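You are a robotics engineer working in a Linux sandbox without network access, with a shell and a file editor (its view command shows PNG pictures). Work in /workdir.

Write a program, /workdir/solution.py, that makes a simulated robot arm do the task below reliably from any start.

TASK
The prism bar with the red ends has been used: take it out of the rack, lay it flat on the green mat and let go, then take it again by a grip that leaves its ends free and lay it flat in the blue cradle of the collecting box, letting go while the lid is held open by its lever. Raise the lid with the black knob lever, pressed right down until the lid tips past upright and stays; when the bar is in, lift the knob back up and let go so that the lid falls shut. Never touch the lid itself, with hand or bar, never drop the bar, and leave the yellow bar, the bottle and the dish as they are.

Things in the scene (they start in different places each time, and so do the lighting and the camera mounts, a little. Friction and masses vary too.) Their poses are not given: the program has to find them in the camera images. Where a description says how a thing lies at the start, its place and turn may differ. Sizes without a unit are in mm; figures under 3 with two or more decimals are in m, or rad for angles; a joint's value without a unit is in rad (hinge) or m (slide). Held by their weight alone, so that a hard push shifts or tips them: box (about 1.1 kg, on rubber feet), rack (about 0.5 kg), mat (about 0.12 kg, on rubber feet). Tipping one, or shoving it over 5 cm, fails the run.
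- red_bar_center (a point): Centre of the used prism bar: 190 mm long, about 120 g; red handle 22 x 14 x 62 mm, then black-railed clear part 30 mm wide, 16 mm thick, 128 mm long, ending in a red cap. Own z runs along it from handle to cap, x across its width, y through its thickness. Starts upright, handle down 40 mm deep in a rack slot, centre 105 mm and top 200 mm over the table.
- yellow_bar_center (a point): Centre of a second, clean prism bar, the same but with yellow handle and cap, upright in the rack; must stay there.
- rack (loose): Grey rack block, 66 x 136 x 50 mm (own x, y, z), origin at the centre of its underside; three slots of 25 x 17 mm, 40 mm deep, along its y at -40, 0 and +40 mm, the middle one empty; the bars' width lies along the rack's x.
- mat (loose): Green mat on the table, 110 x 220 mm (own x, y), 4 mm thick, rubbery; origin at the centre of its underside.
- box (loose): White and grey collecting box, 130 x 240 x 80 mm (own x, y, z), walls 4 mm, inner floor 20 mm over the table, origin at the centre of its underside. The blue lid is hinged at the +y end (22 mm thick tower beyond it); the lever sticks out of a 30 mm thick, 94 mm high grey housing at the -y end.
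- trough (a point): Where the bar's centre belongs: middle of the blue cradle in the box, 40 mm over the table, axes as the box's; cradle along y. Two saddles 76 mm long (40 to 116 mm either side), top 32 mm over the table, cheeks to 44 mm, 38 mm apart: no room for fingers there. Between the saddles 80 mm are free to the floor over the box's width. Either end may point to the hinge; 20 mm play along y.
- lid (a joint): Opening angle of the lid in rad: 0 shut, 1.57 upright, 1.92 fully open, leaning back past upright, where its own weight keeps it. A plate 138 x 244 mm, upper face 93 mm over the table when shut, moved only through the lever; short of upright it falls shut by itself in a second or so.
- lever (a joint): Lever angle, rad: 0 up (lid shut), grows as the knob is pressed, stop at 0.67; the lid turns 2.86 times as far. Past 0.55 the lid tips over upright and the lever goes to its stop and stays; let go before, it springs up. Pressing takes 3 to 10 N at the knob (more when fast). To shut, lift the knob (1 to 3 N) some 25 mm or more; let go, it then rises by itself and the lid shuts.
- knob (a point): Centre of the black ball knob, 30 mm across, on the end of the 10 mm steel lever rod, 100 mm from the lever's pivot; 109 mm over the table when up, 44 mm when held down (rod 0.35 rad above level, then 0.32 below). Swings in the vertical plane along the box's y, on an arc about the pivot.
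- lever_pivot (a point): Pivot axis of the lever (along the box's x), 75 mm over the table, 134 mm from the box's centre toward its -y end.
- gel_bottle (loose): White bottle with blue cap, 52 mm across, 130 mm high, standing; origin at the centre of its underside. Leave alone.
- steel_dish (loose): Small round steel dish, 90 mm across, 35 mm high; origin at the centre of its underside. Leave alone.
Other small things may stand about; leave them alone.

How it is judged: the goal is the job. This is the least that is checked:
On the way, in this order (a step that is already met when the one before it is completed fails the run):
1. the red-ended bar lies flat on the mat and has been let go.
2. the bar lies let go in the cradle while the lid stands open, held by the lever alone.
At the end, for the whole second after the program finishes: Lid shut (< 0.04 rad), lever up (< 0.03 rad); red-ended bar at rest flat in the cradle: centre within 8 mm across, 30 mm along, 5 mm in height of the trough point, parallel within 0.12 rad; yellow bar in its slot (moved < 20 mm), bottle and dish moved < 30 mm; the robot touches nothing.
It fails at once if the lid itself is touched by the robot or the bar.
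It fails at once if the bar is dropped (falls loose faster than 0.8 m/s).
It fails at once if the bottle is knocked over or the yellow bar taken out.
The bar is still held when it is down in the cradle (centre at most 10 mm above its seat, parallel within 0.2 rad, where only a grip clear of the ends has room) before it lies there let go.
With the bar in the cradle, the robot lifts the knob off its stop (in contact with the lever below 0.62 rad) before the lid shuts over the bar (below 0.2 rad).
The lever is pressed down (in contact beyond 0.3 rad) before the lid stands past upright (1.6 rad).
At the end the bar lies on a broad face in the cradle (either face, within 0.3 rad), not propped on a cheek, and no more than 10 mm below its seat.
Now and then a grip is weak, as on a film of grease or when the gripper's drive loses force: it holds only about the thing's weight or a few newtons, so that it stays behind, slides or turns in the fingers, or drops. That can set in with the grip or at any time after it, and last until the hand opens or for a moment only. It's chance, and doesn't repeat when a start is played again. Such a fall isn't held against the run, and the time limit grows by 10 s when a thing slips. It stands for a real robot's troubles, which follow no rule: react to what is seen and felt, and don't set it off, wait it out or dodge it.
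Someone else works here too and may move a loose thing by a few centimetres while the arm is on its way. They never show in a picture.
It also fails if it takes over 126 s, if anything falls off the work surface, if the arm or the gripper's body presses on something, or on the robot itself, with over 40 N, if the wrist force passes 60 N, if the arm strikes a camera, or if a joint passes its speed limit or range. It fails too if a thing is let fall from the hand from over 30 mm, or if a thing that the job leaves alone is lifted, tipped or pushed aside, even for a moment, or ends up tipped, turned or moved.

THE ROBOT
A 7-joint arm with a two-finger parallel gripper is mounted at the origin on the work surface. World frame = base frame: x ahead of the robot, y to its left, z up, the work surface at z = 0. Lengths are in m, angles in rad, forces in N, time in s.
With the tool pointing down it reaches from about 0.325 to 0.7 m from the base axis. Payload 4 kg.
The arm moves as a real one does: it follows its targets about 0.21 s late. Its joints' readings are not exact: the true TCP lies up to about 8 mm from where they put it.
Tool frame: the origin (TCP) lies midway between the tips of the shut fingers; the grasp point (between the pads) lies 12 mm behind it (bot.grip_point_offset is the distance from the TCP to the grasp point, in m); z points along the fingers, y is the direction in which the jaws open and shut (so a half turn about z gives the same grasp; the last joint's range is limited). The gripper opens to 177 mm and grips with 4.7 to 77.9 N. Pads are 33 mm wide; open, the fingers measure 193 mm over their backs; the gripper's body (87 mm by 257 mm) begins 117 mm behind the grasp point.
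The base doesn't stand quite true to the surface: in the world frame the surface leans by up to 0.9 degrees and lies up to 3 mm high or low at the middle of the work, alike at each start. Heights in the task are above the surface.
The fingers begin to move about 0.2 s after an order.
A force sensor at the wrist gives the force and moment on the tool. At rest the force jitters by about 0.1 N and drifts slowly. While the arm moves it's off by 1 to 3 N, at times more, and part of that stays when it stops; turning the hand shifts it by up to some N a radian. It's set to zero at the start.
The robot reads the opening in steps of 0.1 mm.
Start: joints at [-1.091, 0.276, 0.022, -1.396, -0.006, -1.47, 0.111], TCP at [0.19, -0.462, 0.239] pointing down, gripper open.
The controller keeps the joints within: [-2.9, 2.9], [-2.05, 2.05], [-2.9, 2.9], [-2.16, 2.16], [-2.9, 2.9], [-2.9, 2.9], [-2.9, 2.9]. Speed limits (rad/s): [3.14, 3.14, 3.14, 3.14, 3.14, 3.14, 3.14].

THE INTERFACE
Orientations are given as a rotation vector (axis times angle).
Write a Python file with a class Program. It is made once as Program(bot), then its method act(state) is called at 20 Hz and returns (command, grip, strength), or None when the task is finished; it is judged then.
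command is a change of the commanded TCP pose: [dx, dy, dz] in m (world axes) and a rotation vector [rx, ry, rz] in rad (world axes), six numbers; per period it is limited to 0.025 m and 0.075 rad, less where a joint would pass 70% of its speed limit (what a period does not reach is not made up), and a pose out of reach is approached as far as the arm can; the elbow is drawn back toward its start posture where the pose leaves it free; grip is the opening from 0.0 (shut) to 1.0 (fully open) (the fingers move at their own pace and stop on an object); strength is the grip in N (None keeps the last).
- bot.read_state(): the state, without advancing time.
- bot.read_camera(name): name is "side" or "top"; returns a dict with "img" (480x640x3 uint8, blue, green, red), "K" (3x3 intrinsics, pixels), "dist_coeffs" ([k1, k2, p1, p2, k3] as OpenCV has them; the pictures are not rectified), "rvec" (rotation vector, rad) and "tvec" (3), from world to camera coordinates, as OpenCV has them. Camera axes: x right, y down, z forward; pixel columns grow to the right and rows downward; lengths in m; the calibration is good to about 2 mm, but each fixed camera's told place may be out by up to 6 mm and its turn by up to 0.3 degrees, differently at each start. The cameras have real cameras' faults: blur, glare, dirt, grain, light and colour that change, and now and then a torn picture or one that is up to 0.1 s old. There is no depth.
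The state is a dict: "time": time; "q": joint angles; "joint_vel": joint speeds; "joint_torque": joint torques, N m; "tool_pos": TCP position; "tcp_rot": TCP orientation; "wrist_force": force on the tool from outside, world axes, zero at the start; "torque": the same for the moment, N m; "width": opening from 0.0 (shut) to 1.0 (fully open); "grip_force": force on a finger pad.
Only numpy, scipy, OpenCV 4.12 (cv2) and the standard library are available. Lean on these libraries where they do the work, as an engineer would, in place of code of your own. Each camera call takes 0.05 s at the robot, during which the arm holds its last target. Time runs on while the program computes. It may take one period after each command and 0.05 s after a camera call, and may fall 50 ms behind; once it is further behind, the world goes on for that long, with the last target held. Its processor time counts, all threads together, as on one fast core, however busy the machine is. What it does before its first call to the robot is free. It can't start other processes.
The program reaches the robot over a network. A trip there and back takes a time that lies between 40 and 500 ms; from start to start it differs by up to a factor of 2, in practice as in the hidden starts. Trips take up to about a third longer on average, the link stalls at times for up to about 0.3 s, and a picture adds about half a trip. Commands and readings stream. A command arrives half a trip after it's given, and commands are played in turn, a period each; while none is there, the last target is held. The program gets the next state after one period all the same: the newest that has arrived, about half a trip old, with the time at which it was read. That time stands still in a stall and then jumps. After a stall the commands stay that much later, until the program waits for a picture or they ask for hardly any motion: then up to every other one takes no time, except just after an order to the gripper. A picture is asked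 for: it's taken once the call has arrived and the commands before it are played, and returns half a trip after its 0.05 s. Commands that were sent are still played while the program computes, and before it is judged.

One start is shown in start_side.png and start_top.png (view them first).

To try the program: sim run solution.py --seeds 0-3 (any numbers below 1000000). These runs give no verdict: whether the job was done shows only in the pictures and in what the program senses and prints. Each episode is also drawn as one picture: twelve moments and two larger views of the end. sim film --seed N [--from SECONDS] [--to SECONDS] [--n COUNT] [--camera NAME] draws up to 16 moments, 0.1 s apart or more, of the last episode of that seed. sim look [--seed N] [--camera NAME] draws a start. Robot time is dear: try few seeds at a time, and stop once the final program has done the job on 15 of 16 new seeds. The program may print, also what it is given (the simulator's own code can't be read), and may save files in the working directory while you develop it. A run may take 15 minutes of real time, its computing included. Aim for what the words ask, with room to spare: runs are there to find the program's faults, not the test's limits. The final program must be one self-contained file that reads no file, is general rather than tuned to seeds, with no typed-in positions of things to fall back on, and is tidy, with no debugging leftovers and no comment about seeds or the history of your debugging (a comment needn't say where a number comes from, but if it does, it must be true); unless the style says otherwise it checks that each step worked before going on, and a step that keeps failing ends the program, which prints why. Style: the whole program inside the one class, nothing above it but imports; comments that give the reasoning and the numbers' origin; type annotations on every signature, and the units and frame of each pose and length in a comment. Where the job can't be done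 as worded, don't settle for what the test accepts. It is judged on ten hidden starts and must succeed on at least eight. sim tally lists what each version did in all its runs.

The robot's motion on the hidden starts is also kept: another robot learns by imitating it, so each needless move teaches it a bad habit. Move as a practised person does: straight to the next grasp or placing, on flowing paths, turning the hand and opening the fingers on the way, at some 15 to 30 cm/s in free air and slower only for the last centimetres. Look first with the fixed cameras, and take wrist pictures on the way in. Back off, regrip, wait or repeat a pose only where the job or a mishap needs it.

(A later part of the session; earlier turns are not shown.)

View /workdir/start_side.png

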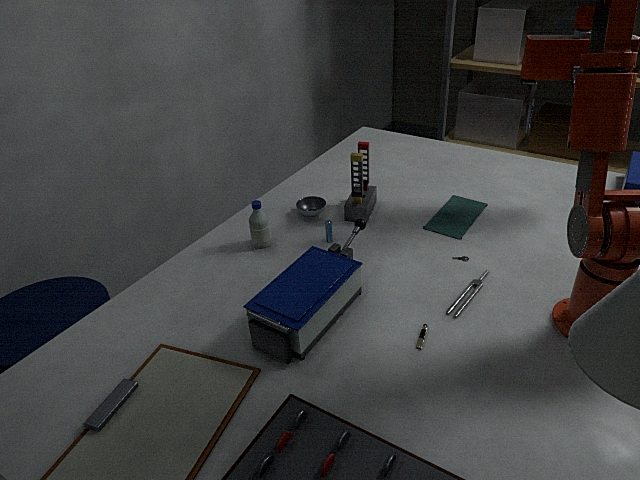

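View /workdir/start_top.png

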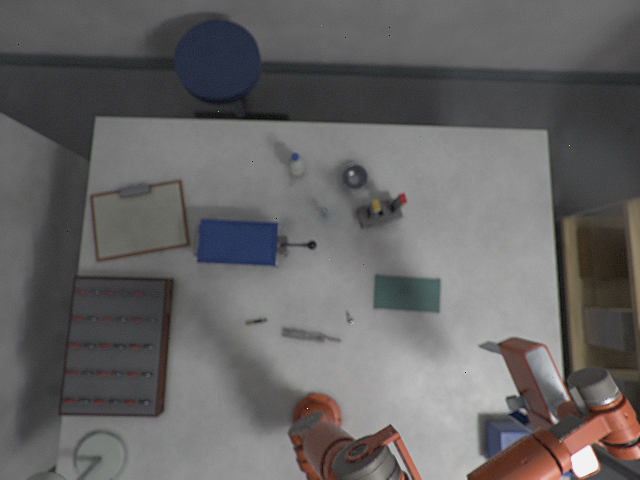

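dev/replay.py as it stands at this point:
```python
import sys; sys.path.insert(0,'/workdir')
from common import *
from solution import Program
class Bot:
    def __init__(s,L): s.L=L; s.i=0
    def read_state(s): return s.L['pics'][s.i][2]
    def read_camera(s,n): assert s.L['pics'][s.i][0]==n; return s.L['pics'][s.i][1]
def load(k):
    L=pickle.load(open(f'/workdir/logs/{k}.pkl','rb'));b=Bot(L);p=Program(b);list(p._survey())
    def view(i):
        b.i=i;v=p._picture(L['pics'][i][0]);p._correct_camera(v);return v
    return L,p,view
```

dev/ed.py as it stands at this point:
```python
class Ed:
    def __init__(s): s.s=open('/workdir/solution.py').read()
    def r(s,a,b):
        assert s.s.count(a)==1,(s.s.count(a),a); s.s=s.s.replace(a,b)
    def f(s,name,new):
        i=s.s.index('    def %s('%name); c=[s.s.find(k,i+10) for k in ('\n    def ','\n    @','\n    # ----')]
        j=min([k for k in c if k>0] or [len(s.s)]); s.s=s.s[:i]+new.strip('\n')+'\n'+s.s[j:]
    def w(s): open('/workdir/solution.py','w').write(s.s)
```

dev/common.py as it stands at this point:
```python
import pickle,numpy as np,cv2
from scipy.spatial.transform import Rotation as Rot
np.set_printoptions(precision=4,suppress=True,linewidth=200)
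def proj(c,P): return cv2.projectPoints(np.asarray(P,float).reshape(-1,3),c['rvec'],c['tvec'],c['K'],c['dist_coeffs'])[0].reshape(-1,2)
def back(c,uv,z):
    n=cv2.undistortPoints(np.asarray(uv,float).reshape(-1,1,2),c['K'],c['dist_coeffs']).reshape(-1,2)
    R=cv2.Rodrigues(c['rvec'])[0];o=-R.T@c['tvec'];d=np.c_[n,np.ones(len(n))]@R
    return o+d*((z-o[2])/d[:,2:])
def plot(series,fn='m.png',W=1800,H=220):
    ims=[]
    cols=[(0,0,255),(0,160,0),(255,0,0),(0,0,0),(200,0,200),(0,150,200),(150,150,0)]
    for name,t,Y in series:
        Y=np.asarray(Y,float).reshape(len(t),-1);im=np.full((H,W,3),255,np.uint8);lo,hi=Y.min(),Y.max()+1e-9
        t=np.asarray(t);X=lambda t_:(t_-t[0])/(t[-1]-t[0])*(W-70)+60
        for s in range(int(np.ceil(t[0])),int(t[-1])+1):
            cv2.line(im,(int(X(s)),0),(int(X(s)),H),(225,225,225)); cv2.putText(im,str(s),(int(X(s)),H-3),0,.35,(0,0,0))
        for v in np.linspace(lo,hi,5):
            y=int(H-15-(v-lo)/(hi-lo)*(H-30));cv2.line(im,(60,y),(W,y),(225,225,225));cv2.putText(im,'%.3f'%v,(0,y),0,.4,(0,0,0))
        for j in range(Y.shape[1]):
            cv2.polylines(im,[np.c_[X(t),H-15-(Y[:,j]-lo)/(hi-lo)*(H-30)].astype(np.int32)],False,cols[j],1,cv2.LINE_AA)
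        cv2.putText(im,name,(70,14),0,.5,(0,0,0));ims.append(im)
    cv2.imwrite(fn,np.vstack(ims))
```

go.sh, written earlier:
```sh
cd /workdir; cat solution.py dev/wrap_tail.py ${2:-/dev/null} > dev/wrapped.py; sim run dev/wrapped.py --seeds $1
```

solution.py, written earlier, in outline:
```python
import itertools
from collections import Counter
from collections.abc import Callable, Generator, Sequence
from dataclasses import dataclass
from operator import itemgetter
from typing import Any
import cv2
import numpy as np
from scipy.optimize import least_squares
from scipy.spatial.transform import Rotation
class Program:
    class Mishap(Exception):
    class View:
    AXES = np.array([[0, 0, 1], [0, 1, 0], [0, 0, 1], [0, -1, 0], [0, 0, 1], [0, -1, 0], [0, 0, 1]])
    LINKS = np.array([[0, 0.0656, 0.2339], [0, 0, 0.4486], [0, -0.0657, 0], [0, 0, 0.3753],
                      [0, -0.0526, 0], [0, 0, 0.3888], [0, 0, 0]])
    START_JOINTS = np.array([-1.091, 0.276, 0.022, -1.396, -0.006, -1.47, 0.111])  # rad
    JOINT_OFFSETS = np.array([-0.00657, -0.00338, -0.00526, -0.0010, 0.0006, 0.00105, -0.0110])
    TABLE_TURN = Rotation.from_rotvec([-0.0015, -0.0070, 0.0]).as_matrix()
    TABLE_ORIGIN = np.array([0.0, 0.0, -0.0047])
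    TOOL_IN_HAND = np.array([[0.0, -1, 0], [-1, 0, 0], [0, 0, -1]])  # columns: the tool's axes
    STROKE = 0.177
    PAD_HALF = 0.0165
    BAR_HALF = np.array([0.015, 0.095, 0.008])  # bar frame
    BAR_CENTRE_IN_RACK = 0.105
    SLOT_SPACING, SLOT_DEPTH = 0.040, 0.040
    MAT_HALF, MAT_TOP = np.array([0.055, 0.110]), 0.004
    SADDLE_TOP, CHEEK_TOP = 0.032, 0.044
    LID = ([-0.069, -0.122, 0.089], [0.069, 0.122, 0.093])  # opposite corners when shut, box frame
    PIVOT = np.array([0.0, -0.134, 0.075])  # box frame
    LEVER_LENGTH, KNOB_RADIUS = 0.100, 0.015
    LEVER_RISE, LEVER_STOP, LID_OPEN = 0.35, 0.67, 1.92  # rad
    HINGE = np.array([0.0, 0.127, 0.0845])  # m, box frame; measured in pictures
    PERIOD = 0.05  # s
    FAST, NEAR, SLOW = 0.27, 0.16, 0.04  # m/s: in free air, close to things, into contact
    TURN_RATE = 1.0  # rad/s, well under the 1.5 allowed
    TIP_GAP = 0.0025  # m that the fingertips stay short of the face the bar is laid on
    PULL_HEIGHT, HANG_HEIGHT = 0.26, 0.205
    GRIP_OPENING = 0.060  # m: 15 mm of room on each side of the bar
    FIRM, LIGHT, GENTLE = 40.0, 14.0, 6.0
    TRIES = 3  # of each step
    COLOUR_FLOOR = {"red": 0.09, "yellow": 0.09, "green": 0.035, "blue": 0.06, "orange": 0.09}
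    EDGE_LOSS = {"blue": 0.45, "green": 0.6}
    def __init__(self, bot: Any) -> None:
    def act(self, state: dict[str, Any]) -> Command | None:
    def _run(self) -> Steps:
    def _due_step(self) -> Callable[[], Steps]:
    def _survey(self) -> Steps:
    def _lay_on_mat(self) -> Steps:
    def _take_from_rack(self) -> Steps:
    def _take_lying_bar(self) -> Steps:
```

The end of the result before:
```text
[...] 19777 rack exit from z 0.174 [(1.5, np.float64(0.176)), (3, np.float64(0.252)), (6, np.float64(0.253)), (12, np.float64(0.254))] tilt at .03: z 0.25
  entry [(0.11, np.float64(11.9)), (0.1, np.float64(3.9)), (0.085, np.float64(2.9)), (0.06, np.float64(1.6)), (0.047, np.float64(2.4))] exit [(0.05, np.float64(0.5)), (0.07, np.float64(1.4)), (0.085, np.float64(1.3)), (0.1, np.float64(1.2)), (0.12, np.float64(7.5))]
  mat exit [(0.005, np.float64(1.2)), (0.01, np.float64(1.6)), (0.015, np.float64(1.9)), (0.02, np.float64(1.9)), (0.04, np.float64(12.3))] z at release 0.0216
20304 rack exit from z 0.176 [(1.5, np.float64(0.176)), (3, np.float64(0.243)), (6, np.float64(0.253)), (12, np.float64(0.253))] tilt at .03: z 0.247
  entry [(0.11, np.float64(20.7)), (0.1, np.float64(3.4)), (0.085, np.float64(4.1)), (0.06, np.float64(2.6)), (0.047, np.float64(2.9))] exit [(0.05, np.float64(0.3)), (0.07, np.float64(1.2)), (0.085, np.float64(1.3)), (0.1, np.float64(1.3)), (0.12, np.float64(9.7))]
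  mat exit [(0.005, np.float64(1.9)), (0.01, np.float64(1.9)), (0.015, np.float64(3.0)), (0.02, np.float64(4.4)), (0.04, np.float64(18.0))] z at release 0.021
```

```bash
cd /workdir/dev; python3 - <<'E'
from replay import *
for k in (25570,20304):
    L,p,view=load(k);log=L['log'];M=[]
    for l in log: p.state=l[0];M.append(p._measured_pose())
    M=np.array(M);G=np.array([l[0]['grip_force'] for l in log])
    j=np.where((G>10)&(G<20))[0][-1];c=log[j][1]
    for i in range(j-42,j+1,2): print(round(log[i][0]['time'],2),((M[i]-c)[:5]*1000).round(1),round(M[i,2]*1000,1),log[i][0]['wrist_force'].round(1))
    print()
E
```

```text
27.38 [ -6.7 -48.   82.8  -0.5   2.4] 118.3 [-0.2  1.  -0.9]
27.49 [ -4.4 -37.6  80.5  -3.3   1.3] 116.0 [ 0.8  0.  -0.7]
27.6 [ -2.3 -21.8  76.9   0.5  -0.7] 112.4 [ 0.8  0.1 -0.6]
27.68 [ -1.1 -10.4  73.1   4.3  -2. ] 108.6 [ 0.2  1.9 -1. ]
27.8 [ 0.7 -1.7 65.   4.6 -3.1] 100.5 [ 0.3  1.7 -0. ]
27.88 [ 3.1  0.7 56.3  3.1 -4.2] 91.8 [2.1 1.9 0.1]
28.0 [ 2.3  0.2 39.9  1.6 -0.9] 75.4 [-0.   1.1 -0.5]
28.09 [ 1.9 -0.5 28.6  1.1  1.1] 64.1 [ 0.3  1.4 -3.1]
28.2 [ 1.6 -1.2 19.5 -0.3  1.6] 55.0 [ 0.2  0.3 -2. ]
28.31 [ 1.6 -1.8 14.  -2.6  1.1] 49.5 [ 0.4  0.6 -1. ]
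28.39 [ 1.6 -2.4 11.  -3.6  1.2] 46.5 [ 0.5  0.2 -1.4]
28.5 [ 1.1 -1.3  7.7 -2.1  0.6] 43.2 [ 0.8  1.6 -1.2]
28.58 [ 0.8 -0.7  5.4 -1.1  0.4] 40.9 [ 0.3  1.3 -0.6]
28.68 [ 0.5 -0.3  3.  -0.4  0.5] 38.5 [ 0.7  0.9 -0.9]
28.77 [ 0.3 -0.1  1.5  0.   0.5] 37.0 [ 0.9  0.6 -1.1]
28.87 [0.3 0.1 0.7 0.2 0.4] 36.2 [ 0.6  0.9 -1.1]
29.0 [0.2 0.1 0.3 0.3 0.4] 35.8 [ 0.8  0.7 -1. ]
29.1 [0.  0.1 0.1 0.3 0.5] 35.6 [ 0.9  0.5 -1.2]
29.2 [-0.2 -0.  -0.1  0.3  0.7] 35.4 [ 0.5  0.9 -1. ]
29.26 [-0.3 -0.1 -0.2  0.3  0.8] 35.3 [ 0.7  0.8 -1.2]
29.4 [-0.6 -0.1 -0.4  0.4  1. ] 35.1 [ 0.7  0.9 -1.4]
29.5 [-0.8 -0.2 -0.5  0.4  1.2] 35.0 [ 0.8  0.9 -1.4]

27.44 [ -3.7 -56.4  85.1   3.    2.1] 120.6 [-1.1 -1.  -0.8]
27.52 [ -5.1 -51.6  83.2   2.5   3.8] 118.7 [-1.2 -0.1 -0.7]
27.64 [ -3.4 -36.9  80.3   1.8   1.3] 115.8 [-1.   0.6 -0.5]
27.73 [ -2.4 -25.2  77.7   1.6  -0.8] 113.2 [-1.4  1.   0.1]
27.81 [ -1.4 -14.7  74.3   2.9  -1.1] 109.8 [-0.6  0.3 -0.6]
27.91 [-0.3 -3.6 68.   6.1 -2.8] 103.5 [-2.3  1.7 -0.5]
28.04 [ 3.3  0.6 55.2  2.8 -3.6] 90.7 [-1.8  1.2 -0.2]
28.1 [ 2.7  0.5 46.9  1.9 -2. ] 82.4 [-0.8  0.5 -2.4]
28.23 [ 1.9 -0.4 29.5  0.9  0.9] 65.0 [-1.8 -0.1 -1.6]
28.32 [ 1.7 -1.  21.2  0.2  1.8] 56.7 [-1.   1.1 -0.5]
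28.43 [ 1.5 -1.5 15.  -2.2  1.3] 50.5 [-2.1  0.3 -0.9]
28.53 [ 1.6 -2.3 11.3 -3.6  1. ] 46.8 [-1.3 -0.2 -0.4]
28.58 [ 1.4 -2.1  9.7 -3.2  1.1] 45.2 [-1.2  0.  -1.4]
28.72 [ 0.8 -0.8  5.8 -1.3  0.5] 41.3 [-1.2 -0.1 -0.8]
28.82 [ 0.5 -0.3  3.3 -0.5  0.5] 38.8 [-1.1  0.6 -1.3]
28.93 [ 0.3 -0.1  1.5 -0.   0.5] 37.0 [-1.3 -0.  -1.2]
29.04 [0.2 0.1 0.6 0.2 0.4] 36.1 [-1.6  0.  -1. ]
29.12 [0.1 0.1 0.3 0.3 0.5] 35.8 [-1.4  0.1 -0.6]
29.23 [-0.1  0.   0.1  0.3  0.6] 35.6 [-1.3  0.2 -0.4]
29.31 [-0.3 -0.  -0.1  0.3  0.7] 35.4 [-1.3  0.3 -1. ]
29.43 [-0.5 -0.1 -0.3  0.3  1. ] 35.2 [-1.6  0.2 -0.8]
29.53 [-0.8 -0.2 -0.5  0.4  1.2] 35.0 [-1.6  0.1 -1. ]
```

```bash
cd /workdir/dev; python3 - <<'EOF'
from ed import Ed
e=Ed()
e.r("self.CHEEK_TOP + 0.003)","self.CHEEK_TOP + 0.011)  # the arm needs 1 cm to come true")
e.r("[self.NEAR, self.NEAR, 0.025]","[self.NEAR, self.NEAR, 0.03]")
e.r('''        self.pose = self._opened(self.pose, 0.0)
        before''','''        # The arm sinks on by 0.5 mm after stopping, which would press on what is gripped.
        self.pose = self._opened(self._at_height(self.pose, self.pose[2] + 0.0006), 0.0)
        before''')
e.r('''        yield from self._play(best, 20.0)
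''','''        # Where legs overlap their speeds add up: take longer there, to stay below 0.3 m/s.
        speeds = np.linalg.norm(np.diff(best[:, :3], axis=0), axis=1) / self.PERIOD
        ticks = np.r_[0, np.cumsum((1 + (speeds / 0.3) ** 12) ** (1 / 12))]
        yield from self._play(self._resampled(best, ticks, np.arange(ticks[-1] + 1)), 20.0)
''')
e.r('''        yield from self._play(np.array([np.interp(along, lengths, values) for values in poses.T]).T, guard)''','''        yield from self._play(self._resampled(poses, lengths, along), guard)''')
e.f('_brake','''
    def _brake(self, path: np.ndarray) -> Steps:
        """Come to rest smoothly along the next few poses."""
        for self.pose in self._resampled(path, np.arange(len(path)), np.cumsum(np.linspace(0.9, 0.1, 6))):
            yield self._command()

    @staticmethod
    def _resampled(poses: np.ndarray, marks: np.ndarray, wanted: np.ndarray) -> np.ndarray:
        """The poses, which stand at marks along their curve, interpolated at the wanted marks."""
        return np.array([np.interp(wanted, marks, values) for values in poses.T]).T
''')
e.r("self._brake(path[max(tick - 1, 0):])","self._brake(path[tick:])")
e.r('''        reach = np.abs([across, along]) + 0.06 * np.abs([np.sin(turn), np.cos(turn)])
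''','''        reach = np.abs([across, along]) + 0.08 * np.abs([np.sin(turn), np.cos(turn)])
''')
e.r('''    def _bar_on_mat(self) -> bool:
''','''    def _bar_on_mat(self) -> bool:
        """Whether the bar's centre line, but for its last 15 mm, is over the mat."""
''')
e.r('''        self.pose = self._measured_pose()  # the pose last asked for
''','''        self.pose = self._measured_pose()  # the pose last asked for
        self.home = self._opened(self.pose, self.GRIP_OPENING)  # where the arm hides nothing
''')
e.r("np.array([0.2, -0.46, 0.25, 0, 0, self.GRIP_OPENING])","self.home")
e.f('_take_stock','''
    def _take_stock(self, views: list[View]) -> bool:
        """Set the state of the job from the picture; False if it does not show enough."""
        self._track(views, "mat", None)
        if not self._track(views, "box", None):
            self.lid_open = not self.lid_open
            if not self._track(views, "box", None):
                self.lid_open = not self.lid_open
                return False
        if self.stowed and not self.lid_open:
            self._add_side_view(views)
            self.done = self._lid_is_shut(views[0])
            return self.done
        if "bar" not in self.places:  # it has never been put down, so it may be in its slot
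            self.in_rack = True
            self.in_rack = self._track(views, "rack", None)
            if self.in_rack:
                return True
        if not ("bar" in self.places and self._track(views, "bar", None) or self._find_fallen_bar(views[-1])):
            return False
        # A bar that fell has not been laid: it is taken up and put where it belongs.
        self.stowed = self.stowed and self._bar_in_cradle()
        return True

    def _find_fallen_bar(self, view: View) -> bool:
        """Search for the bar lying anywhere, and tell from its place what it rests on."""
        self.bar_rest = self.MAT_TOP
        place = self._find(view, self._parts("bar"), 2 * np.pi)
        if place is None:
            return False
        self.places["bar"] = place
        if np.all(np.abs(self._seen_from("box", place)[:2]) < [0.07, 0.125]):
            self.bar_rest = self.SADDLE_TOP
            self._track([view], "bar", None)
            self.bar_rest = self.SADDLE_TOP if self._bar_in_cradle() else self.CHEEK_TOP
        elif np.any(np.abs(self._seen_from("mat", place)[:2]) > self.MAT_HALF + 0.02):
            self.bar_rest = 0.0
        return True
''')
e.r("if seen > 0.15 and coloured","if seen > (0.15 if known else 0.7) and coloured")
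e.r('''        return poses[costs.argmin()], holds[costs.argmin()]
''','''        if self._clearance(poses, obstacles)[costs.argmin()] < 0.002:
            raise self.Mishap("the hand has no room to take the bar where it lies")
        return poses[costs.argmin()], holds[costs.argmin()]
''')
e.w()
EOF
export OPENBLAS_NUM_THREADS=1; python3 - <<'E'
from common import *
R=[]
for k in range(24):
    d=pickle.load(open(f'../data/s{k}.pkl','rb'))
    for c in('top','side'):
        I=[cv2.GaussianBlur(x['img'].astype(np.float32).mean(2),(0,0),1.5) for x in d[c]];I=[i/i.mean() for i in I];m=np.median(I,0)
        for j in range(3): R.append((np.sort(np.abs(I[j]-m).mean(1))[-10:].mean(),k,c,j))
R.sort(reverse=True);print(R[:8],len(R))
T=[pickle.load(open(f'../data/s{k}.pkl','rb'))[c][j]['img'] for _,k,c,j in R[:6]]
cv2.imwrite('../m.png',np.vstack([np.hstack(T[:3]),np.hstack(T[3:])]))
E
cat > dry.py <<'E'
import sys,time; sys.path.insert(0,'/workdir')
from common import *
from solution import Program
class Bot:
    def __init__(s,d): s.d=d
    def read_state(s): return s.d['state']
    def read_camera(s,n): return s.d[n][0]
lay=[]
for k in range(24):
    d=pickle.load(open(f'../data/s{k}.pkl','rb'));d={'state':d['state'],'top':d['top'][:1]};p=Program(Bot(d));list(p._survey());lay.append(p.places)
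class D(Program):
    def _look(s,*n): yield from (); return [None]
    def _track(s,*a): return True
    def _check_hold(s,v): return False
    def _grip(s,f): s.held_width=.03;s.pose=s._opened(s.pose,0);yield from ()
    def _release(s,o): s.pose=s._opened(s.pose,o);yield from ()
    def _settle(s): yield from ()
    def _lid_is_shut(s,v): return True
    def _play(s,path,g):
        ob=s._obstacles(without='lever' if path[:,5].max()<.05 and s.hold is None or s.stowed else 'bar')
        if s.in_rack: ob=s._obstacles(without='bar')
        ok=path[:,2]>.25 if s.hold is not None and not s.laid and not s.rec[2:] else path[:,2]>-1
        r=s._clearance(path,ob,hold=None)[::1].min()
        s.rec.append((round(r*1000),len(path)*.05,path[:,2].max(),np.linalg.norm(np.diff(path[:,:3],axis=0),axis=1).sum(),path[-1]));s.pose=path[-1];yield from ()
rng=np.random.default_rng(int(sys.argv[1]))
def rect(pl,c,h): return ((*(Program._put(np.array([0,c,0]),pl)[:2]*1000),),(h[0]*2000+20,h[1]*2000+20),np.degrees(pl[2]))
n=0;A=[];bad=0
while n<int(sys.argv[2]):
    P={k:lay[rng.integers(24)][k]+rng.uniform(-1,1,3)*[.015,.015,.08] for k in('box','mat','rack','bottle')};P['rack'][2]+=np.pi*rng.integers(2)
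    Rr=[rect(P['box'],-.05,(.07,.195)),rect(P['mat'],0,(.055,.11)),rect(P['rack'],0,(.033,.068)),rect(P['bottle'],0,(.026,.026))]
    if any(cv2.rotatedRectangleIntersection(a,b)[0] for i,a in enumerate(Rr) for b in Rr[:i]): continue
    n+=1;p=D(Bot(d));p.places=dict(P);p.rec=[]
    try:
        for f in(p._lay_on_mat,p._open_lid,p._lay_in_cradle,p._shut_lid): list(f())
    except p.Mishap as e: print('FAIL',e,len(p.rec),{k:v.round(2) for k,v in P.items()},p.pose);continue
    r=[x[0] for x in p.rec];A.append((min(r),sum(x[1] for x in p.rec),sum(x[3] for x in p.rec),abs(p.rec[3][4][3])>2,abs(p.rec[1][4][2])>.14))
    if min(r)<12: print(r,{k:v.round(2) for k,v in P.items()},p.rec[1][4].round(2),p.rec[3][4].round(2))
A=np.array(A);print('room pct',np.percentile(A[:,0],[0,2,10,50]),'time',np.percentile(A[:,1],[0,50,100]),'len',np.percentile(A[:,2],[0,50,100]),'flips',A[:,3].mean(),'high',A[:,4].mean())
E
python3 dry.py 0 200
```

View /workdir/m.png

```text
[(np.float32(0.35718828), 20, 'top', 0), (np.float32(0.34494272), 20, 'top', 2), (np.float32(0.33363903), 22, 'top', 1), (np.float32(0.303307), 20, 'top', 1), (np.float32(0.23801795), 11, 'side', 0), (np.float32(0.23646414), 11, 'top', 0), (np.float32(0.21404712), 11, 'side', 2), (np.float32(0.20902185), 12, 'side', 0)] 144
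[16, 17, 20, 79, 25, 66, 3, 89, 55, 49, 25, 64, 62, 63] {'box': array([ 0.47,  0.2 , -0.06]), 'mat': array([ 0.38, -0.37, -0.02]), 'rack': array([ 0.63, -0.29,  5.86]), 'bottle': array([ 0.78,  0.04, -0.08])} [ 0.65 -0.25  0.1  -0.42  1.01  0.06] [ 0.38 -0.36  0.02 -0.02 -0.56  0.  ]
Traceback (most recent call last):
  File "/workdir/dev/dry.py", line 29, in <module>
    P={k:lay[rng.integers(24)][k]+rng.uniform(-1,1,3)*[.015,.015,.08] for k in('box','mat','rack','bottle')};P['rack'][2]+=np.pi*rng.integers(2)
         ~~~~~~~~~~~~~~~~~~~~~^^^
KeyError: 'bottle'
```

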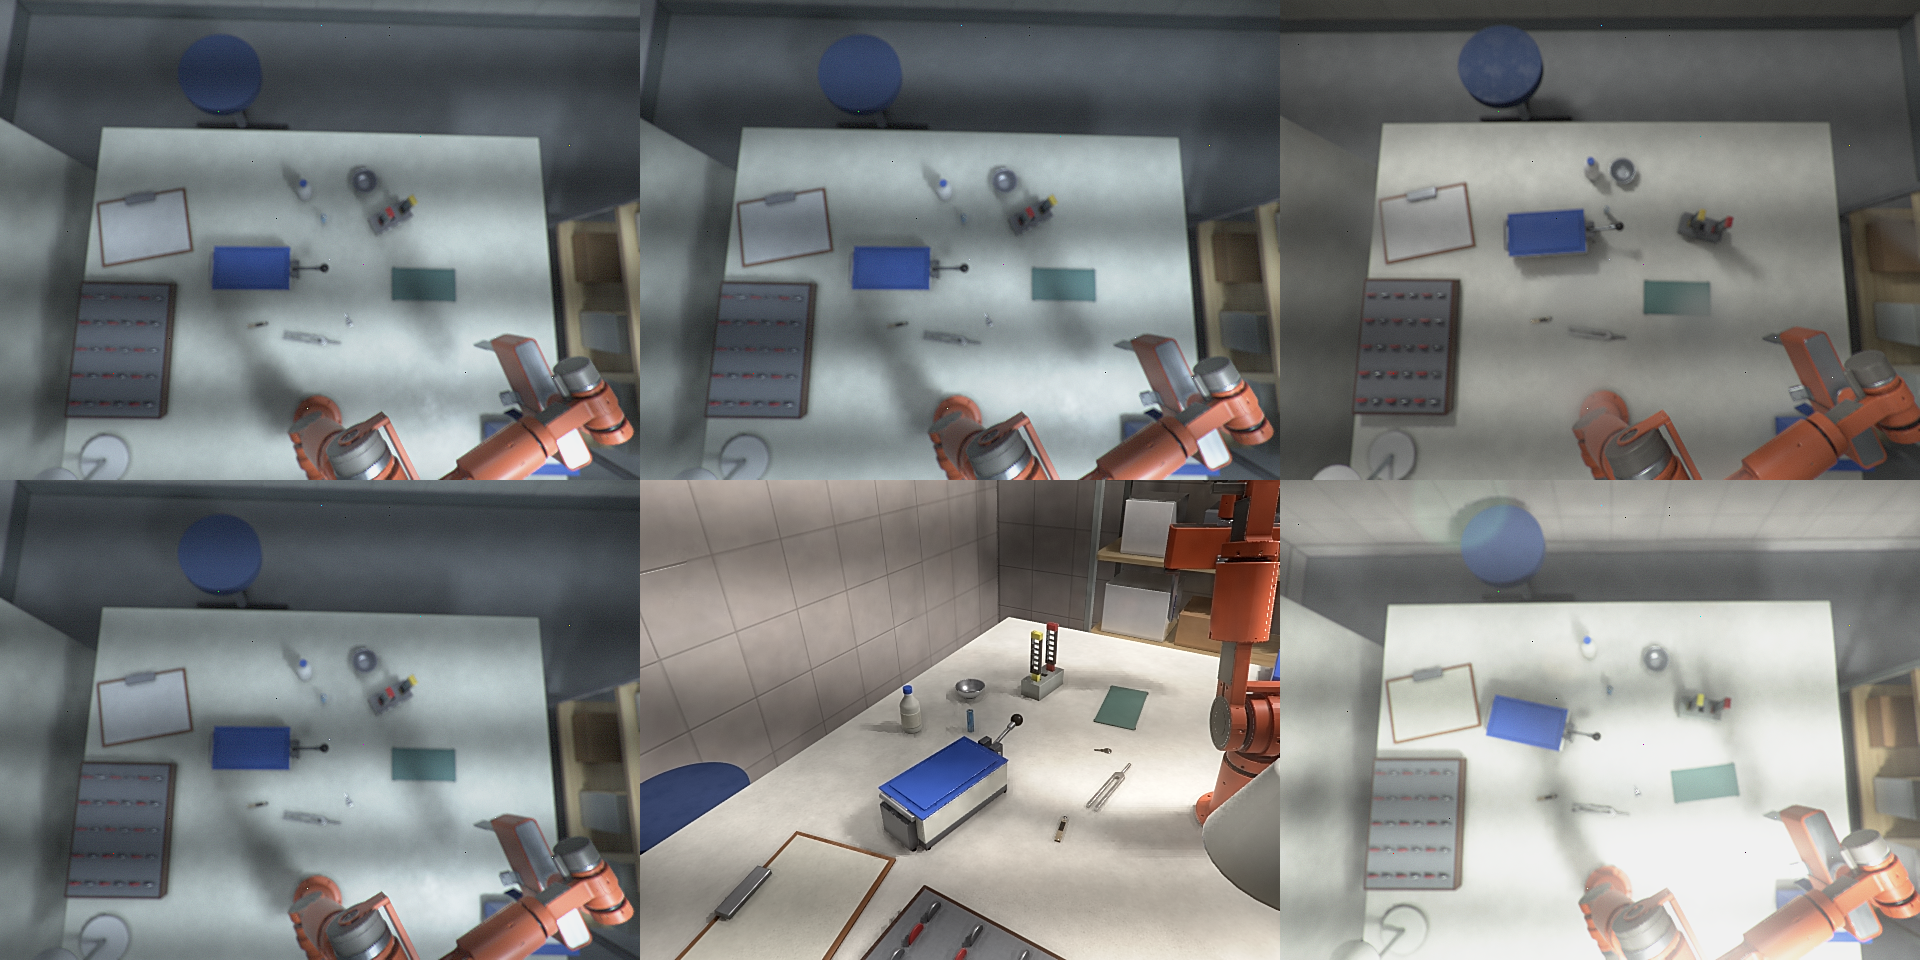

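```bash
cd /workdir && cat -n solution.py | sed -n 1,520p
```

```bash
cd /workdir && cat -n solution.py | sed -n 520,1100p
```

```bash
cd /workdir/dev && cat offline.py dry.py go.sh wrap_tail.py extra_side.py ed.py; cd ..; sim tally
```

```text
     1	import itertools
     2	from collections import Counter
     3	from collections.abc import Callable, Generator, Sequence
     4	from dataclasses import dataclass
     5	from operator import itemgetter
     6	from typing import Any
     7	
     8	import cv2
     9	import numpy as np
    10	from scipy.optimize import least_squares
    11	from scipy.spatial.transform import Rotation
    12	
    13	
    14	class Program:
    15	    """Rack -> mat -> press the knob -> mat -> cradle -> lift the knob.
    16	
    17	    Lengths are in m, angles in rad, forces in N and image measures in pixels (px).
    18	
    19	    Table frame: the world frame, leaned so that the work surface is z = 0. Everything is
    20	        in this frame unless a comment names another.
    21	    Place: (x, y, yaw) of a thing's own frame in the table frame.
    22	    Hand frame: origin at the TCP, x along the jaws' travel, z back along the fingers,
    23	        y toward the side that carries the camera bracket.
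    24	    Pose: (x, y, z, yaw, lean, opening): the TCP in the table frame, the hand's turn about
    25	        the vertical, its lean about the jaws' axis toward its own +y, and the jaws' gap.
    26	    Bar frame: origin at the bar's centre, x across, y toward the cap, z through it.
    27	    Hold: (lean, cap, along, droop, skew), how the bar sits in the fingers. With the hand at
    28	        that lean it lies flat, its cap toward the hand's +y (1) or -y (-1), its centre that
    29	        far along +y from the pads. Droop is how far it has turned about the jaws' axis, skew
    30	        how far about the vertical: the pads grip too well to square it.
    31	
    32	    The arm is stiff (5 to 16 N/mm, measured) and a force is felt over half a second after
    33	    the command that caused it, so the hand cannot feel its way. It goes by sight instead:
    34	    before each contact it looks again, and corrects the cameras on the outline of its own
    35	    housing in that same picture. Force only serves as a guard.
    36	    """
    37	
    38	    Command = tuple[np.ndarray, float, float]
    39	    Steps = Generator[Command, None, Any]
    40	    Parts = list[tuple[str, np.ndarray]]  # convex solids: colour and corners (n x 3)
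    41	
    42	    class Mishap(Exception):
    43	        """A step did not work; the message says what was seen or felt."""
    44	
    45	    @dataclass
    46	    class View:
    47	        """One picture, ready for measuring."""
    48	
    49	        name: str
    50	        intrinsics: np.ndarray  # 3 x 3, px
    51	        distortion: np.ndarray
    52	        turn: np.ndarray  # as told: rotation matrix from table frame to camera frame
    53	        centre: np.ndarray  # as told: the camera's position, m, table frame
    54	        colours: dict[str, np.ndarray]  # strength of each colour, 0 on anything grey
    55	        free: np.ndarray  # 1 where the robot is not in the way
    56	
    57	    # Arm geometry, fitted to the robot's joint and TCP readings: each joint's axis and the
    58	    # link after it (m, that joint's frame).
    59	    AXES = np.array([[0, 0, 1], [0, 1, 0], [0, 0, 1], [0, -1, 0], [0, 0, 1], [0, -1, 0], [0, 0, 1]])
    60	    LINKS = np.array([[0, 0.0656, 0.2339], [0, 0, 0.4486], [0, -0.0657, 0], [0, 0, 0.3753],
    61	                      [0, -0.0526, 0], [0, 0, 0.3888], [0, 0, 0]])
    62	    START_JOINTS = np.array([-1.091, 0.276, 0.022, -1.396, -0.006, -1.47, 0.111])  # rad
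    63	    # Calibration of this robot on this table, from pictures of the hand and touches of the
    64	    # surface (which it fits within 0.4 mm): true minus read joint angles (rad), and the
    65	    # table frame's turn (rad) and origin (m) in the world frame.
    66	    JOINT_OFFSETS = np.array([-0.00657, -0.00338, -0.00526, -0.0010, 0.0006, 0.00105, -0.0110])
    67	    TABLE_TURN = Rotation.from_rotvec([-0.0015, -0.0070, 0.0]).as_matrix()
    68	    TABLE_ORIGIN = np.array([0.0, 0.0, -0.0047])
    69	    TOOL_IN_HAND = np.array([[0.0, -1, 0], [-1, 0, 0], [0, 0, -1]])  # columns: the tool's axes
    70	
    71	    # Sizes from the task (m); heights are over the table.
    72	    STROKE = 0.177
    73	    PAD_HALF = 0.0165
    74	    BAR_HALF = np.array([0.015, 0.095, 0.008])  # bar frame
    75	    BAR_CENTRE_IN_RACK = 0.105
    76	    SLOT_SPACING, SLOT_DEPTH = 0.040, 0.040
    77	    MAT_HALF, MAT_TOP = np.array([0.055, 0.110]), 0.004
    78	    SADDLE_TOP, CHEEK_TOP = 0.032, 0.044
    79	    LID = ([-0.069, -0.122, 0.089], [0.069, 0.122, 0.093])  # opposite corners when shut, box frame
    80	    PIVOT = np.array([0.0, -0.134, 0.075])  # box frame
    81	    LEVER_LENGTH, KNOB_RADIUS = 0.100, 0.015
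    82	    LEVER_RISE, LEVER_STOP, LID_OPEN = 0.35, 0.67, 1.92  # rad
    83	    HINGE = np.array([0.0, 0.127, 0.0845])  # m, box frame; measured in pictures
    84	
    85	    PERIOD = 0.05  # s
    86	    FAST, NEAR, SLOW = 0.27, 0.16, 0.04  # m/s: in free air, close to things, into contact
    87	    TURN_RATE = 1.0  # rad/s, well under the 1.5 allowed
    88	    TIP_GAP = 0.0025  # m that the fingertips stay short of the face the bar is laid on
    89	    # TCP heights (m). From the first, a bar gripped at its very top is out of its slot; from
    90	    # the second, one that has swung down in the fingers hangs clear of the mat.
    91	    PULL_HEIGHT, HANG_HEIGHT = 0.26, 0.205
    92	    GRIP_OPENING = 0.060  # m: 15 mm of room on each side of the bar
    93	    # Grips (N). The first may be far from the bar's centre and must bear its moment. The
    94	    # second is light, so that a bar that meets a cheek slides in the pads before the force
    95	    # grows large. The knob must be able to turn between the pads.
    96	    FIRM, LIGHT, GENTLE = 40.0, 14.0, 6.0
    97	    TRIES = 3  # of each step
    98	
    99	    # Least strength that counts as a colour, as a share of the table's brightness: about
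   100	    # a quarter of what the things show, as dirt on the lens can wash out two thirds.
   101	    COLOUR_FLOOR = {"red": 0.09, "yellow": 0.09, "green": 0.035, "blue": 0.06, "orange": 0.09}
   102	    # How far (px) blur lets the bright table eat into the dark colours, measured in pictures.
   103	    EDGE_LOSS = {"blue": 0.45, "green": 0.6}
   104	
   105	    # ------------------------------------------------------------------ the job
   106	
   107	    def __init__(self, bot: Any) -> None:
   108	        self.bot = bot
   109	        self.state = bot.read_state()
   110	        self.pose = self._measured_pose()  # the pose last asked for
   111	        self.home = self._opened(self.pose, self.GRIP_OPENING)  # where the arm hides nothing
   112	        # The controller's target, and what must be added to a true pose to get its reading
   113	        # (m and rotation vector, world frame). The target begins at the stated start joints,
   114	        # 4 mm from the first reading.
   115	        ends, tool = self._arm(self.START_JOINTS)
   116	        self.target_pos, self.target_rot = ends[-1], Rotation.from_matrix(tool)
   117	        self.misreading = self._misreading()
   118	        self.strength = self.LIGHT
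   119	        self.unloaded = np.zeros(3)  # N, world axes
   120	        # Each camera's correction (shift in m, turn in rad; table frame) and the measured
   121	        # outlines of the hand that it rests on.
   122	        self.corrections = {"top": np.zeros(6), "side": np.zeros(6)}
   123	        self.sightings: dict[str, list[tuple[np.ndarray, ...]]] = {"top": [], "side": []}
   124	        self.places: dict[str, np.ndarray] = {}
   125	        self.hold: np.ndarray | None = None
   126	        self.held_width = 0.0  # m
   127	        self.bar_rest = self.MAT_TOP  # m: height of what the lying bar rests on
   128	        self.in_rack = True
   129	        self.laid = self.lid_open = self.stowed = self.done = False
   130	        self.steps = self._run()
   131	
   132	    def act(self, state: dict[str, Any]) -> Command | None:
   133	        self.state = state
   134	        return next(self.steps, None)
   135	
   136	    def _run(self) -> Steps:
   137	        """Do whichever step is due until the job is done or one of them keeps failing."""
   138	        failures: Counter[str] = Counter()
   139	        lost_track = False
   140	        while not self.done:
   141	            step = self._due_step()
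   142	            try:
   143	                if lost_track:
   144	                    yield from self._recover()
   145	                    lost_track = False
   146	                else:
   147	                    yield from step()
   148	            except self.Mishap as mishap:
   149	                name = step.__name__.strip("_").replace("_", " ")
   150	                print(f"{self.state['time']:.1f} s, {name}: {mishap}")
   151	                failures[name] += 1
   152	                if failures[name] >= self.TRIES:
   153	                    print(f"Giving up: '{name}' failed {self.TRIES} times.")
   154	                    return
   155	                lost_track = bool(self.places)
   156	        print("Done: the bar lies in the cradle and the lid is shut.")
   157	
   158	    def _due_step(self) -> Callable[[], Steps]:
   159	        if not self.places:
   160	            return self._survey
   161	        if not self.laid:
   162	            return self._lay_on_mat
   163	        if not self.stowed:
   164	            return self._lay_in_cradle if self.lid_open else self._open_lid
   165	        return self._shut_lid
   166	
   167	    def _survey(self) -> Steps:
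   168	        """Find everything, anywhere in the arm's reach, before moving."""
   169	        view = self._picture("top")
   170	        found = {}
   171	        for name, turns in (("box", np.pi), ("mat", np.pi), ("rack", 2 * np.pi)):
   172	            found[name] = self._find(view, self._parts(name), turns)
   173	            if found[name] is None:
   174	                raise self.Mishap(f"the {name} is not to be seen")
   175	        # The bottle's cap has the lid's colour, so the lid is blanked out first.
   176	        lid = self._put(self._parts("box")[0][1] * [1.1, 1.06, 1], found["box"])
   177	        cv2.fillConvexPoly(view.free, self._polygon(view, lid), 0)
   178	        bottle = self._find(view, self._parts("bottle"), 0.0)
   179	        self.places = found if bottle is None else {**found, "bottle": bottle}
   180	        yield self._command()
   181	
   182	    def _lay_on_mat(self) -> Steps:
   183	        if self.hold is None:
   184	            yield from self._take_from_rack() if self.in_rack else self._take_lying_bar()
   185	        goal, _ = self._plan_laying(self.hold)
   186	        yield from self._travel(self._at_height(goal, self.HANG_HEIGHT))
   187	        views = yield from self._look("top")
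   188	        self._track(views, "mat", "the mat is not to be seen")
   189	        self._check_hold(views)
   190	        goal, _ = self._plan_laying(self.hold)
   191	        yield from self._lower_onto_mat(goal)
   192	        yield from self._put_down(self.MAT_TOP, self.GRIP_OPENING)
   193	        self.laid = True
   194	
   195	    def _take_from_rack(self) -> Steps:
   196	        grasp, _ = self._plan_rack_grasp()
   197	        yield from self._travel(self._backed_off(grasp, 0.06))
   198	        views = yield from self._look("top")
   199	        self._track(views, "rack", "the bars are not to be seen in the rack")
   200	        grasp, hold = self._plan_rack_grasp()
   201	        yield from self._approach(grasp)
   202	        yield from self._grip(self.FIRM)
   203	        self.hold = hold
   204	
   205	    def _take_lying_bar(self) -> Steps:
   206	        """Grip the lying bar by its middle, which leaves both ends free."""
   207	        grasp, _ = self._plan_middle_grasp()
   208	        yield from self._travel(self._backed_off(grasp, 0.06))
   209	        views = yield from self._look("top")
   210	        self._track(views, "box", "the lid does not stand open" if self.lid_open else None)
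   211	        self._track(views, "bar", "the bar is not where it lay")
   212	        grasp, hold = self._plan_middle_grasp()
   213	        yield from self._approach(grasp)
   214	        yield from self._grip(self.LIGHT)
   215	        self.hold = hold
   216	
   217	    def _lower_onto_mat(self, goal: np.ndarray) -> Steps:
   218	        """Lower the held bar to the pose goal, pivoting it flat if it hangs."""
   219	        along, droop = self.hold[2:4]
   220	        if abs(droop) < 0.2:  # the mat levels this much by itself
   221	            yield from self._approach(goal, guard=25.0)
   222	            return
   223	        # Stand the low end on the mat and bring the hand down on an arc about it. The arc
   224	        # is a little short, so that the end stays pressed on and the bar turns in the pads.
   225	        radius = self.BAR_HALF[1] - np.sign(droop) * along - 0.014
   226	        angles = np.linspace(abs(droop), 0, 12)
   227	        arc = np.tile(goal, (len(angles), 1))
   228	        steps = np.c_[0 * angles, np.sign(droop) * (np.cos(angles) - 1), np.sin(angles)]
   229	        arc[:, :3] = self._put(radius * steps, goal[[0, 1, 3]]) + [0, 0, goal[2]]
   230	        yield from self._move([self._at_height(arc[0], self.pose[2]), arc[0]], [self.NEAR, self.SLOW], [0.02], 25.0)
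   231	        self.strength = self.GENTLE
   232	        yield from self._follow(arc, 0.08, guard=25.0)
   233	
   234	    def _open_lid(self) -> Steps:
   235	        """Press the knob down with the shut fingertips."""
   236	        yield from self._travel(self._backed_off(self._plan_press()[0], 0.025))
   237	        views = yield from self._look("top")
   238	        self._track(views, "box", "the shut box is not to be seen")
   239	        self._track(views, "mat", None)
   240	        # The arm may hide the bar from here; it is looked at again before it is gripped.
   241	        if self._track(views, "bar", None) and not self._bar_on_mat():
   242	            self.laid = False
   243	            raise self.Mishap("the bar does not lie on the mat")
   244	        yield from self._follow(np.vstack([self.pose, self._plan_press()]), 0.05, guard=25.0)
   245	        self.lid_open = True  # the next picture checks it
   246	
   247	    def _lay_in_cradle(self) -> Steps:
   248	        yield from self._take_lying_bar()
   249	        # Look from above the lever housing (94 mm) and short of the cradle, where the bar is
   250	        # well away from the lid even if the box has been moved meanwhile.
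   251	        yield from self._travel(self._over_cradle(0.0, -0.06, 0.12))
   252	        views = yield from self._look("top")
   253	        self._track(views, "box", "the lid does not stand open")
   254	        if self._check_hold(views):
   255	            raise self.Mishap("the bar has moved in the fingers")
   256	        # The cheeks leave 4 mm on each side. If the bar lands on one, try beside it.
< truncated lines 257-284 >
...284	        # Rise clear of the knob, which comes up between the fingers, while the lid falls.
   285	        yield from self._move([self._at_height(self.pose, 0.16)], [self.NEAR])
   286	        for _ in range(2):  # a slow lid gets a second look
   287	            views = yield from self._look("side")
   288	            if self._lid_is_shut(views[0]):
   289	                self.done = True
   290	                return
   291	        raise self.Mishap("the lid did not fall shut")
   292	
   293	    def _recover(self) -> Steps:
   294	        """After a mishap, find out how things stand, so that the right step comes next."""
   295	        if self.hold is not None:
   296	            self.laid = False  # the bar goes to the mat for a new grip
   297	            return
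   298	        yield from self._release(self.GRIP_OPENING)  # which also ends a weak grip
   299	        yield from self._move([self._at_height(self.pose, max(self.pose[2], 0.16))], [self.NEAR])
   300	        views = yield from self._look("top")
   301	        if self._take_stock(views):
   302	            return
   303	        # The arm may be hiding things: look again from beside the work.
   304	        yield from self._travel(self.home)
   305	        views = yield from self._look("top")
   306	        if not self._take_stock(views):
   307	            raise self.Mishap("the bar or the box is not to be seen")
   308	
   309	    def _take_stock(self, views: list[View]) -> bool:
   310	        """Set the state of the job from the picture; False if it does not show enough."""
   311	        self._track(views, "mat", None)
   312	        if not self._track(views, "box", None):
   313	            self.lid_open = not self.lid_open
   314	            if not self._track(views, "box", None):
   315	                self.lid_open = not self.lid_open
   316	                return False
   317	        if self.stowed and not self.lid_open:
   318	            self._add_side_view(views)
   319	            self.done = self._lid_is_shut(views[0])
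   320	            return self.done
   321	        if "bar" not in self.places:  # it has never been put down, so it may be in its slot
   322	            self.in_rack = True
   323	            self.in_rack = self._track(views, "rack", None)
   324	            if self.in_rack:
   325	                return True
   326	        if not ("bar" in self.places and self._track(views, "bar", None) or self._find_fallen_bar(views[-1])):
   327	            return False
   328	        # A bar that fell has not been laid: it is taken up and put where it belongs.
   329	        self.stowed = self.stowed and self._bar_in_cradle()
   330	        return True
   331	
   332	    def _find_fallen_bar(self, view: View) -> bool:
   333	        """Search for the bar lying anywhere, and tell from its place what it rests on."""
   334	        self.bar_rest = self.MAT_TOP
   335	        place = self._find(view, self._parts("bar"), 2 * np.pi)
   336	        if place is None:
   337	            return False
   338	        self.places["bar"] = place
   339	        if np.all(np.abs(self._seen_from("box", place)[:2]) < [0.07, 0.125]):
   340	            self.bar_rest = self.SADDLE_TOP
   341	            self._track([view], "bar", None)
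   342	            self.bar_rest = self.SADDLE_TOP if self._bar_in_cradle() else self.CHEEK_TOP
   343	        elif np.any(np.abs(self._seen_from("mat", place)[:2]) > self.MAT_HALF + 0.02):
   344	            self.bar_rest = 0.0
   345	        return True
   346	
   347	    def _bar_on_mat(self) -> bool:
   348	        """Whether the bar's centre line, but for its last 15 mm, is over the mat."""
   349	        across, along, turn = self._seen_from("mat", self.places["bar"])
   350	        reach = np.abs([across, along]) + 0.08 * np.abs([np.sin(turn), np.cos(turn)])
   351	        return bool(np.all(reach < self.MAT_HALF))
   352	
   353	    def _bar_in_cradle(self) -> bool:
   354	        """Within the cradle's play: 4 mm at the cap and 20 mm along, plus the camera's error."""
   355	        _, along, turn = self._seen_from("box", self.places["bar"])
   356	        cap = self._seen_from("box", self._put(np.array([0, 0.085, 0]), self.places["bar"]))
   357	        return abs(cap[0]) < 0.0055 and abs(along) < 0.025 and abs(np.sin(turn)) < 0.08
   358	
   359	    # ------------------------------------------------------------------ choosing poses
   360	
   361	    def _plan_rack_grasp(self) -> tuple[np.ndarray, np.ndarray]:
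   362	        """Pose and hold for taking the upright bar by its rails.
   363	
   364	        The bar needs a quarter turn to lie flat, so the hand leans one way at the rack and
   365	        the other way at the mat. Best is a grip at the centre, where a weak grip cannot
   366	        swing, and a small lean at the mat, where the pads then cover more of the bar. Where
   367	        that is out of reach the hand comes in over the yellow bar and grips near the cap.
   368	        """
   369	        centre = self._put(np.array([0, self.SLOT_SPACING, self.BAR_CENTRE_IN_RACK]), self.places["rack"])
   370	        side, lean, rise = self._grid([-1, 1], np.arange(0.5, 1.0, 0.06), np.arange(0, 0.081, 0.01))
   371	        holds = np.c_[-side * lean, -side, side * rise, 0 * side, 0 * side]
   372	        poses = self._pose_for(holds, centre, self._hand_yaw(self.places["rack"]), side * np.pi / 2)
   373	        obstacles = self._obstacles(without="bar")
   374	        room = np.min([self._clearance(self._opened(poses, 2 * self.BAR_HALF[0]), obstacles, floor=0.07),
   375	                       self._clearance(self._backed_off(poses, 0.06), obstacles),
   376	                       self._clearance(self._at_height(poses, self.PULL_HEIGHT), obstacles)], axis=0)
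   377	        costs = self._crowding(room) + 10 * rise + 2 * lean
   378	        # The laying depends mostly on the lean, so only the best grip of each lean goes on.
   379	        rises = len(np.unique(rise))
   380	        best = costs.reshape(-1, rises).argmin(axis=1) + np.arange(0, len(costs), rises)
   381	        best = best[np.argsort(costs[best])[:8]]
   382	        choice = best[np.argmin([costs[i] + self._plan_laying(holds[i])[1] for i in best])]
   383	        return poses[choice], holds[choice]
   384	
   385	    def _plan_laying(self, hold: np.ndarray) -> tuple[np.ndarray, float]:
   386	        """Pose for letting go with the whole bar on the mat, and its cost."""
   387	        mat = self.places["mat"]
   388	        across, turn, flip = self._grid(np.linspace(-0.032, 0.032, 5), np.linspace(-0.3, 0.3, 7), [0, 1])
   389	        fits = np.abs(across) + self.BAR_HALF[1] * np.abs(turn) < self.MAT_HALF[0] - self.BAR_HALF[0] - 0.003
   390	        across, turn, flip = across[fits], turn[fits], flip[fits]
   391	        centres = self._put(np.c_[across, 0 * across, 0 * across], mat)
   392	        centres[:, 2] = self.MAT_TOP + self.BAR_HALF[2] + 0.001
   393	        yaw = self._hand_yaw(mat)
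   394	        yaws = yaw + turn + flip * (np.pi if yaw < np.pi / 2 else -np.pi)
   395	        poses = self._pose_for(hold, centres, yaws)
   396	        obstacles = self._obstacles(without="bar")
   397	        room = np.min([self._clearance(poses, obstacles, floor=0.03),
   398	                       self._clearance(self._at_height(poses, 0.11), obstacles),
   399	                       self._clearance(self._at_height(poses, self.HANG_HEIGHT), obstacles)], axis=0)
   400	        costs = self._crowding(room) + 10 * np.abs(across) + np.abs(turn) + 2 * flip
   401	        return self._opened(poses[costs.argmin()], 0.0), float(costs.min())
   402	
   403	    def _plan_middle_grasp(self) -> tuple[np.ndarray, np.ndarray]:
   404	        """Pose and hold for the lying bar: upright, unless the housing must lean clear."""
   405	        place = self.places["bar"]
   406	        yaw = self._hand_yaw(place)
   407	        lean = np.linspace(-0.6, 0.6, 13)
   408	        holds = np.outer(lean, [1, 0, 0, 0, 0]) + [0, np.sign(np.cos(yaw - place[2])), 0, 0, 0]
   409	        poses = self._pose_for(holds, np.r_[place[:2], self.bar_rest + self.BAR_HALF[2]], yaw)
   410	        seats = self._pose_for(holds, np.r_[self.places["box"][:2], self.CHEEK_TOP],
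   411	                               self._hand_yaw(self.places["box"]))
   412	        obstacles = self._obstacles(without="bar")
   413	        costs = 2 * np.abs(lean) + sum(self._crowding(self._clearance(p, obstacles))
   414	                                       for p in (poses, self._backed_off(poses, 0.06), seats))
   415	        if self._clearance(poses, obstacles)[costs.argmin()] < 0.002:
   416	            raise self.Mishap("the hand has no room to take the bar where it lies")
   417	        return poses[costs.argmin()], holds[costs.argmin()]
   418	
   419	    def _over_cradle(self, across: float, along: float, height: float) -> np.ndarray:
   420	        """Pose that has the middle of the held bar's underside at this point (m, box frame)."""
   421	        box = self.places["box"]
   422	        centre = self._put(np.array([across, along, height + self.BAR_HALF[2]]), box)
   423	        return self._opened(self._pose_for(self.hold, centre, self._hand_yaw(box)), 0.0)
   424	
   425	    def _plan_press(self) -> np.ndarray:
   426	        """Poses that take the knob from up to 5 mm short of its stop, well past the tipping."""
   427	        angles = np.linspace(0, self.LEVER_STOP - 0.05, 10)
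   428	        options = []
   429	        for lean in (0.0, -0.15, 0.15, -0.3):
   430	            poses = self._at_knob(angles, lean + 0 * angles, 0.0)
   431	            # The tips rest on the ball and go along with its rolling, so that nothing rubs.
   432	            roll = self.KNOB_RADIUS * (angles.mean() - angles) * np.cos(poses[0, 3] - self.places["box"][2])
   433	            offsets = np.c_[0 * roll, roll, 0 * roll + self.KNOB_RADIUS]
   434	            poses[:, :3] += offsets @ self._frames(poses[0]).T
   435	            options.append(poses)
   436	        return self._roomiest(options)
   437	
   438	    def _plan_lift(self) -> np.ndarray:
   439	        """Poses that lift the gripped knob 30 mm.
   440	
   441	        The hand turns with the lever: otherwise the pads lock the ball and lift the box.
   442	        """
   443	        angles = np.linspace(self.LEVER_STOP, self.LEVER_STOP - 0.3, 8)
   444	        options = []
   445	        for lean in (-0.15, -0.3, 0.0):
   446	            poses = self._at_knob(angles, lean + angles[0] - angles, 0.048)
   447	            # The ball sits 8 mm behind the tips, which then stay above the dish's rim.
   448	            options.append(self._backed_off(poses, -0.008))
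   449	        return self._roomiest(options)
   450	
   451	    def _at_knob(self, angles: np.ndarray, leans: np.ndarray, opening: float) -> np.ndarray:
   452	        """Poses with the TCP at the knob's centre, leaning toward the box by leans (rad)."""
   453	        box = self.places["box"]
   454	        yaw = self._hand_yaw(box)
   455	        facing = np.sign(np.cos(yaw - box[2]))
   456	        return np.c_[self._put(self._knob(angles), box), 0 * angles + yaw, facing * leans, 0 * angles + opening]
   457	
   458	    def _roomiest(self, options: list[np.ndarray]) -> np.ndarray:
   459	        """Of several ways to work the knob, in order of liking, the first with enough room."""
   460	        # The lid's free edge sweeps an arc that the hand must stay out of.
   461	        edge = [self._swing(np.array([[x, -0.122, 0.093] for x in np.linspace(-0.069, 0.069, 7)]), angle)
   462	                for angle in np.arange(0, 1.0, 0.08)]
   463	        sweep = self._put(np.vstack(edge), self.places["box"])
   464	        obstacles = np.vstack([self._obstacles(without="lever"), np.c_[sweep, np.full(len(sweep), 0.004)]])
   465	        costs = [self._crowding(self._clearance(poses, obstacles).min()) + 0.1 * rank
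   466	                 for rank, poses in enumerate(options)]
   467	        return options[int(np.argmin(costs))]
   468	
   469	    def _hand_yaw(self, place: np.ndarray) -> float:
   470	        """Yaw (rad) with the jaws across a thing: of the two, the nearer that the wrist allows."""
   471	        # The last joint reads about pi/2 + bearing - yaw and ends at 2.9 either way.
   472	        middle = np.pi / 2 + np.arctan2(place[1], place[0])
   473	        yaws = place[2] + np.pi * np.arange(-4, 5)
   474	        yaws = yaws[np.abs(yaws - middle) < 2.6]
   475	        return float(yaws[np.abs(yaws - self.pose[3]).argmin()])
   476	
   477	    @staticmethod
   478	    def _crowding(room: np.ndarray) -> np.ndarray:
   479	        """Cost of a clearance (m): none from 30 mm up, overriding all else near contact."""
   480	        return 3 * (np.maximum(0.03 - room, 0) / 0.02) ** 3
   481	
   482	    # ------------------------------------------------------------------ geometry
   483	
   484	    @staticmethod
   485	    def _grid(*axes: Sequence[float]) -> np.ndarray:
   486	        """Every combination of the axes' values, one row for each axis."""
   487	        return np.array(list(itertools.product(*axes)), float).T
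   488	
   489	    def _cuboid(self, low: Sequence[float], high: Sequence[float]) -> np.ndarray:
   490	        return self._grid(*zip(low, high)).T
   491	
   492	    @staticmethod
   493	    def _put(points: np.ndarray, place: np.ndarray) -> np.ndarray:
   494	        """Points (m) of a thing's own frame, in the table frame."""
   495	        cos, sin = np.cos(place[2]), np.sin(place[2])
   496	        return points @ np.array([[cos, sin, 0], [-sin, cos, 0], [0, 0, 1]]) + [place[0], place[1], 0]
   497	
   498	    def _seen_from(self, name: str, place: np.ndarray) -> np.ndarray:
   499	        """A place in the named thing's own frame."""
   500	        origin = self.places[name]
   501	        return self._put(place - origin, np.array([0, 0, -origin[2]]))
   502	
   503	    @staticmethod
   504	    def _turned(yaw: np.ndarray | float, lean: np.ndarray | float) -> np.ndarray:
   505	        """Rotation matrices of a frame turned by yaw and leaning toward its +y (rad)."""
   506	        yaw, lean = np.broadcast_arrays(yaw, lean)
   507	        return Rotation.from_euler("ZX", np.stack([yaw, -lean], axis=-1)).as_matrix()
   508	
   509	    def _frames(self, poses: np.ndarray) -> np.ndarray:
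   510	        """Rotation matrices from the hand frame to the table frame."""
   511	        return self._turned(poses[..., 3], poses[..., 4])
   512	
   513	    def _backed_off(self, poses: np.ndarray, distance: float) -> np.ndarray:
   514	        """The poses drawn back along the fingers by distance (m)."""
   515	        moved = poses.copy()
   516	        moved[..., :3] += distance * self._frames(poses)[..., 2]
   517	        return moved
   518	
   519	    @staticmethod
   520	    def _at_height(poses: np.ndarray, height: float) -> np.ndarray:
```

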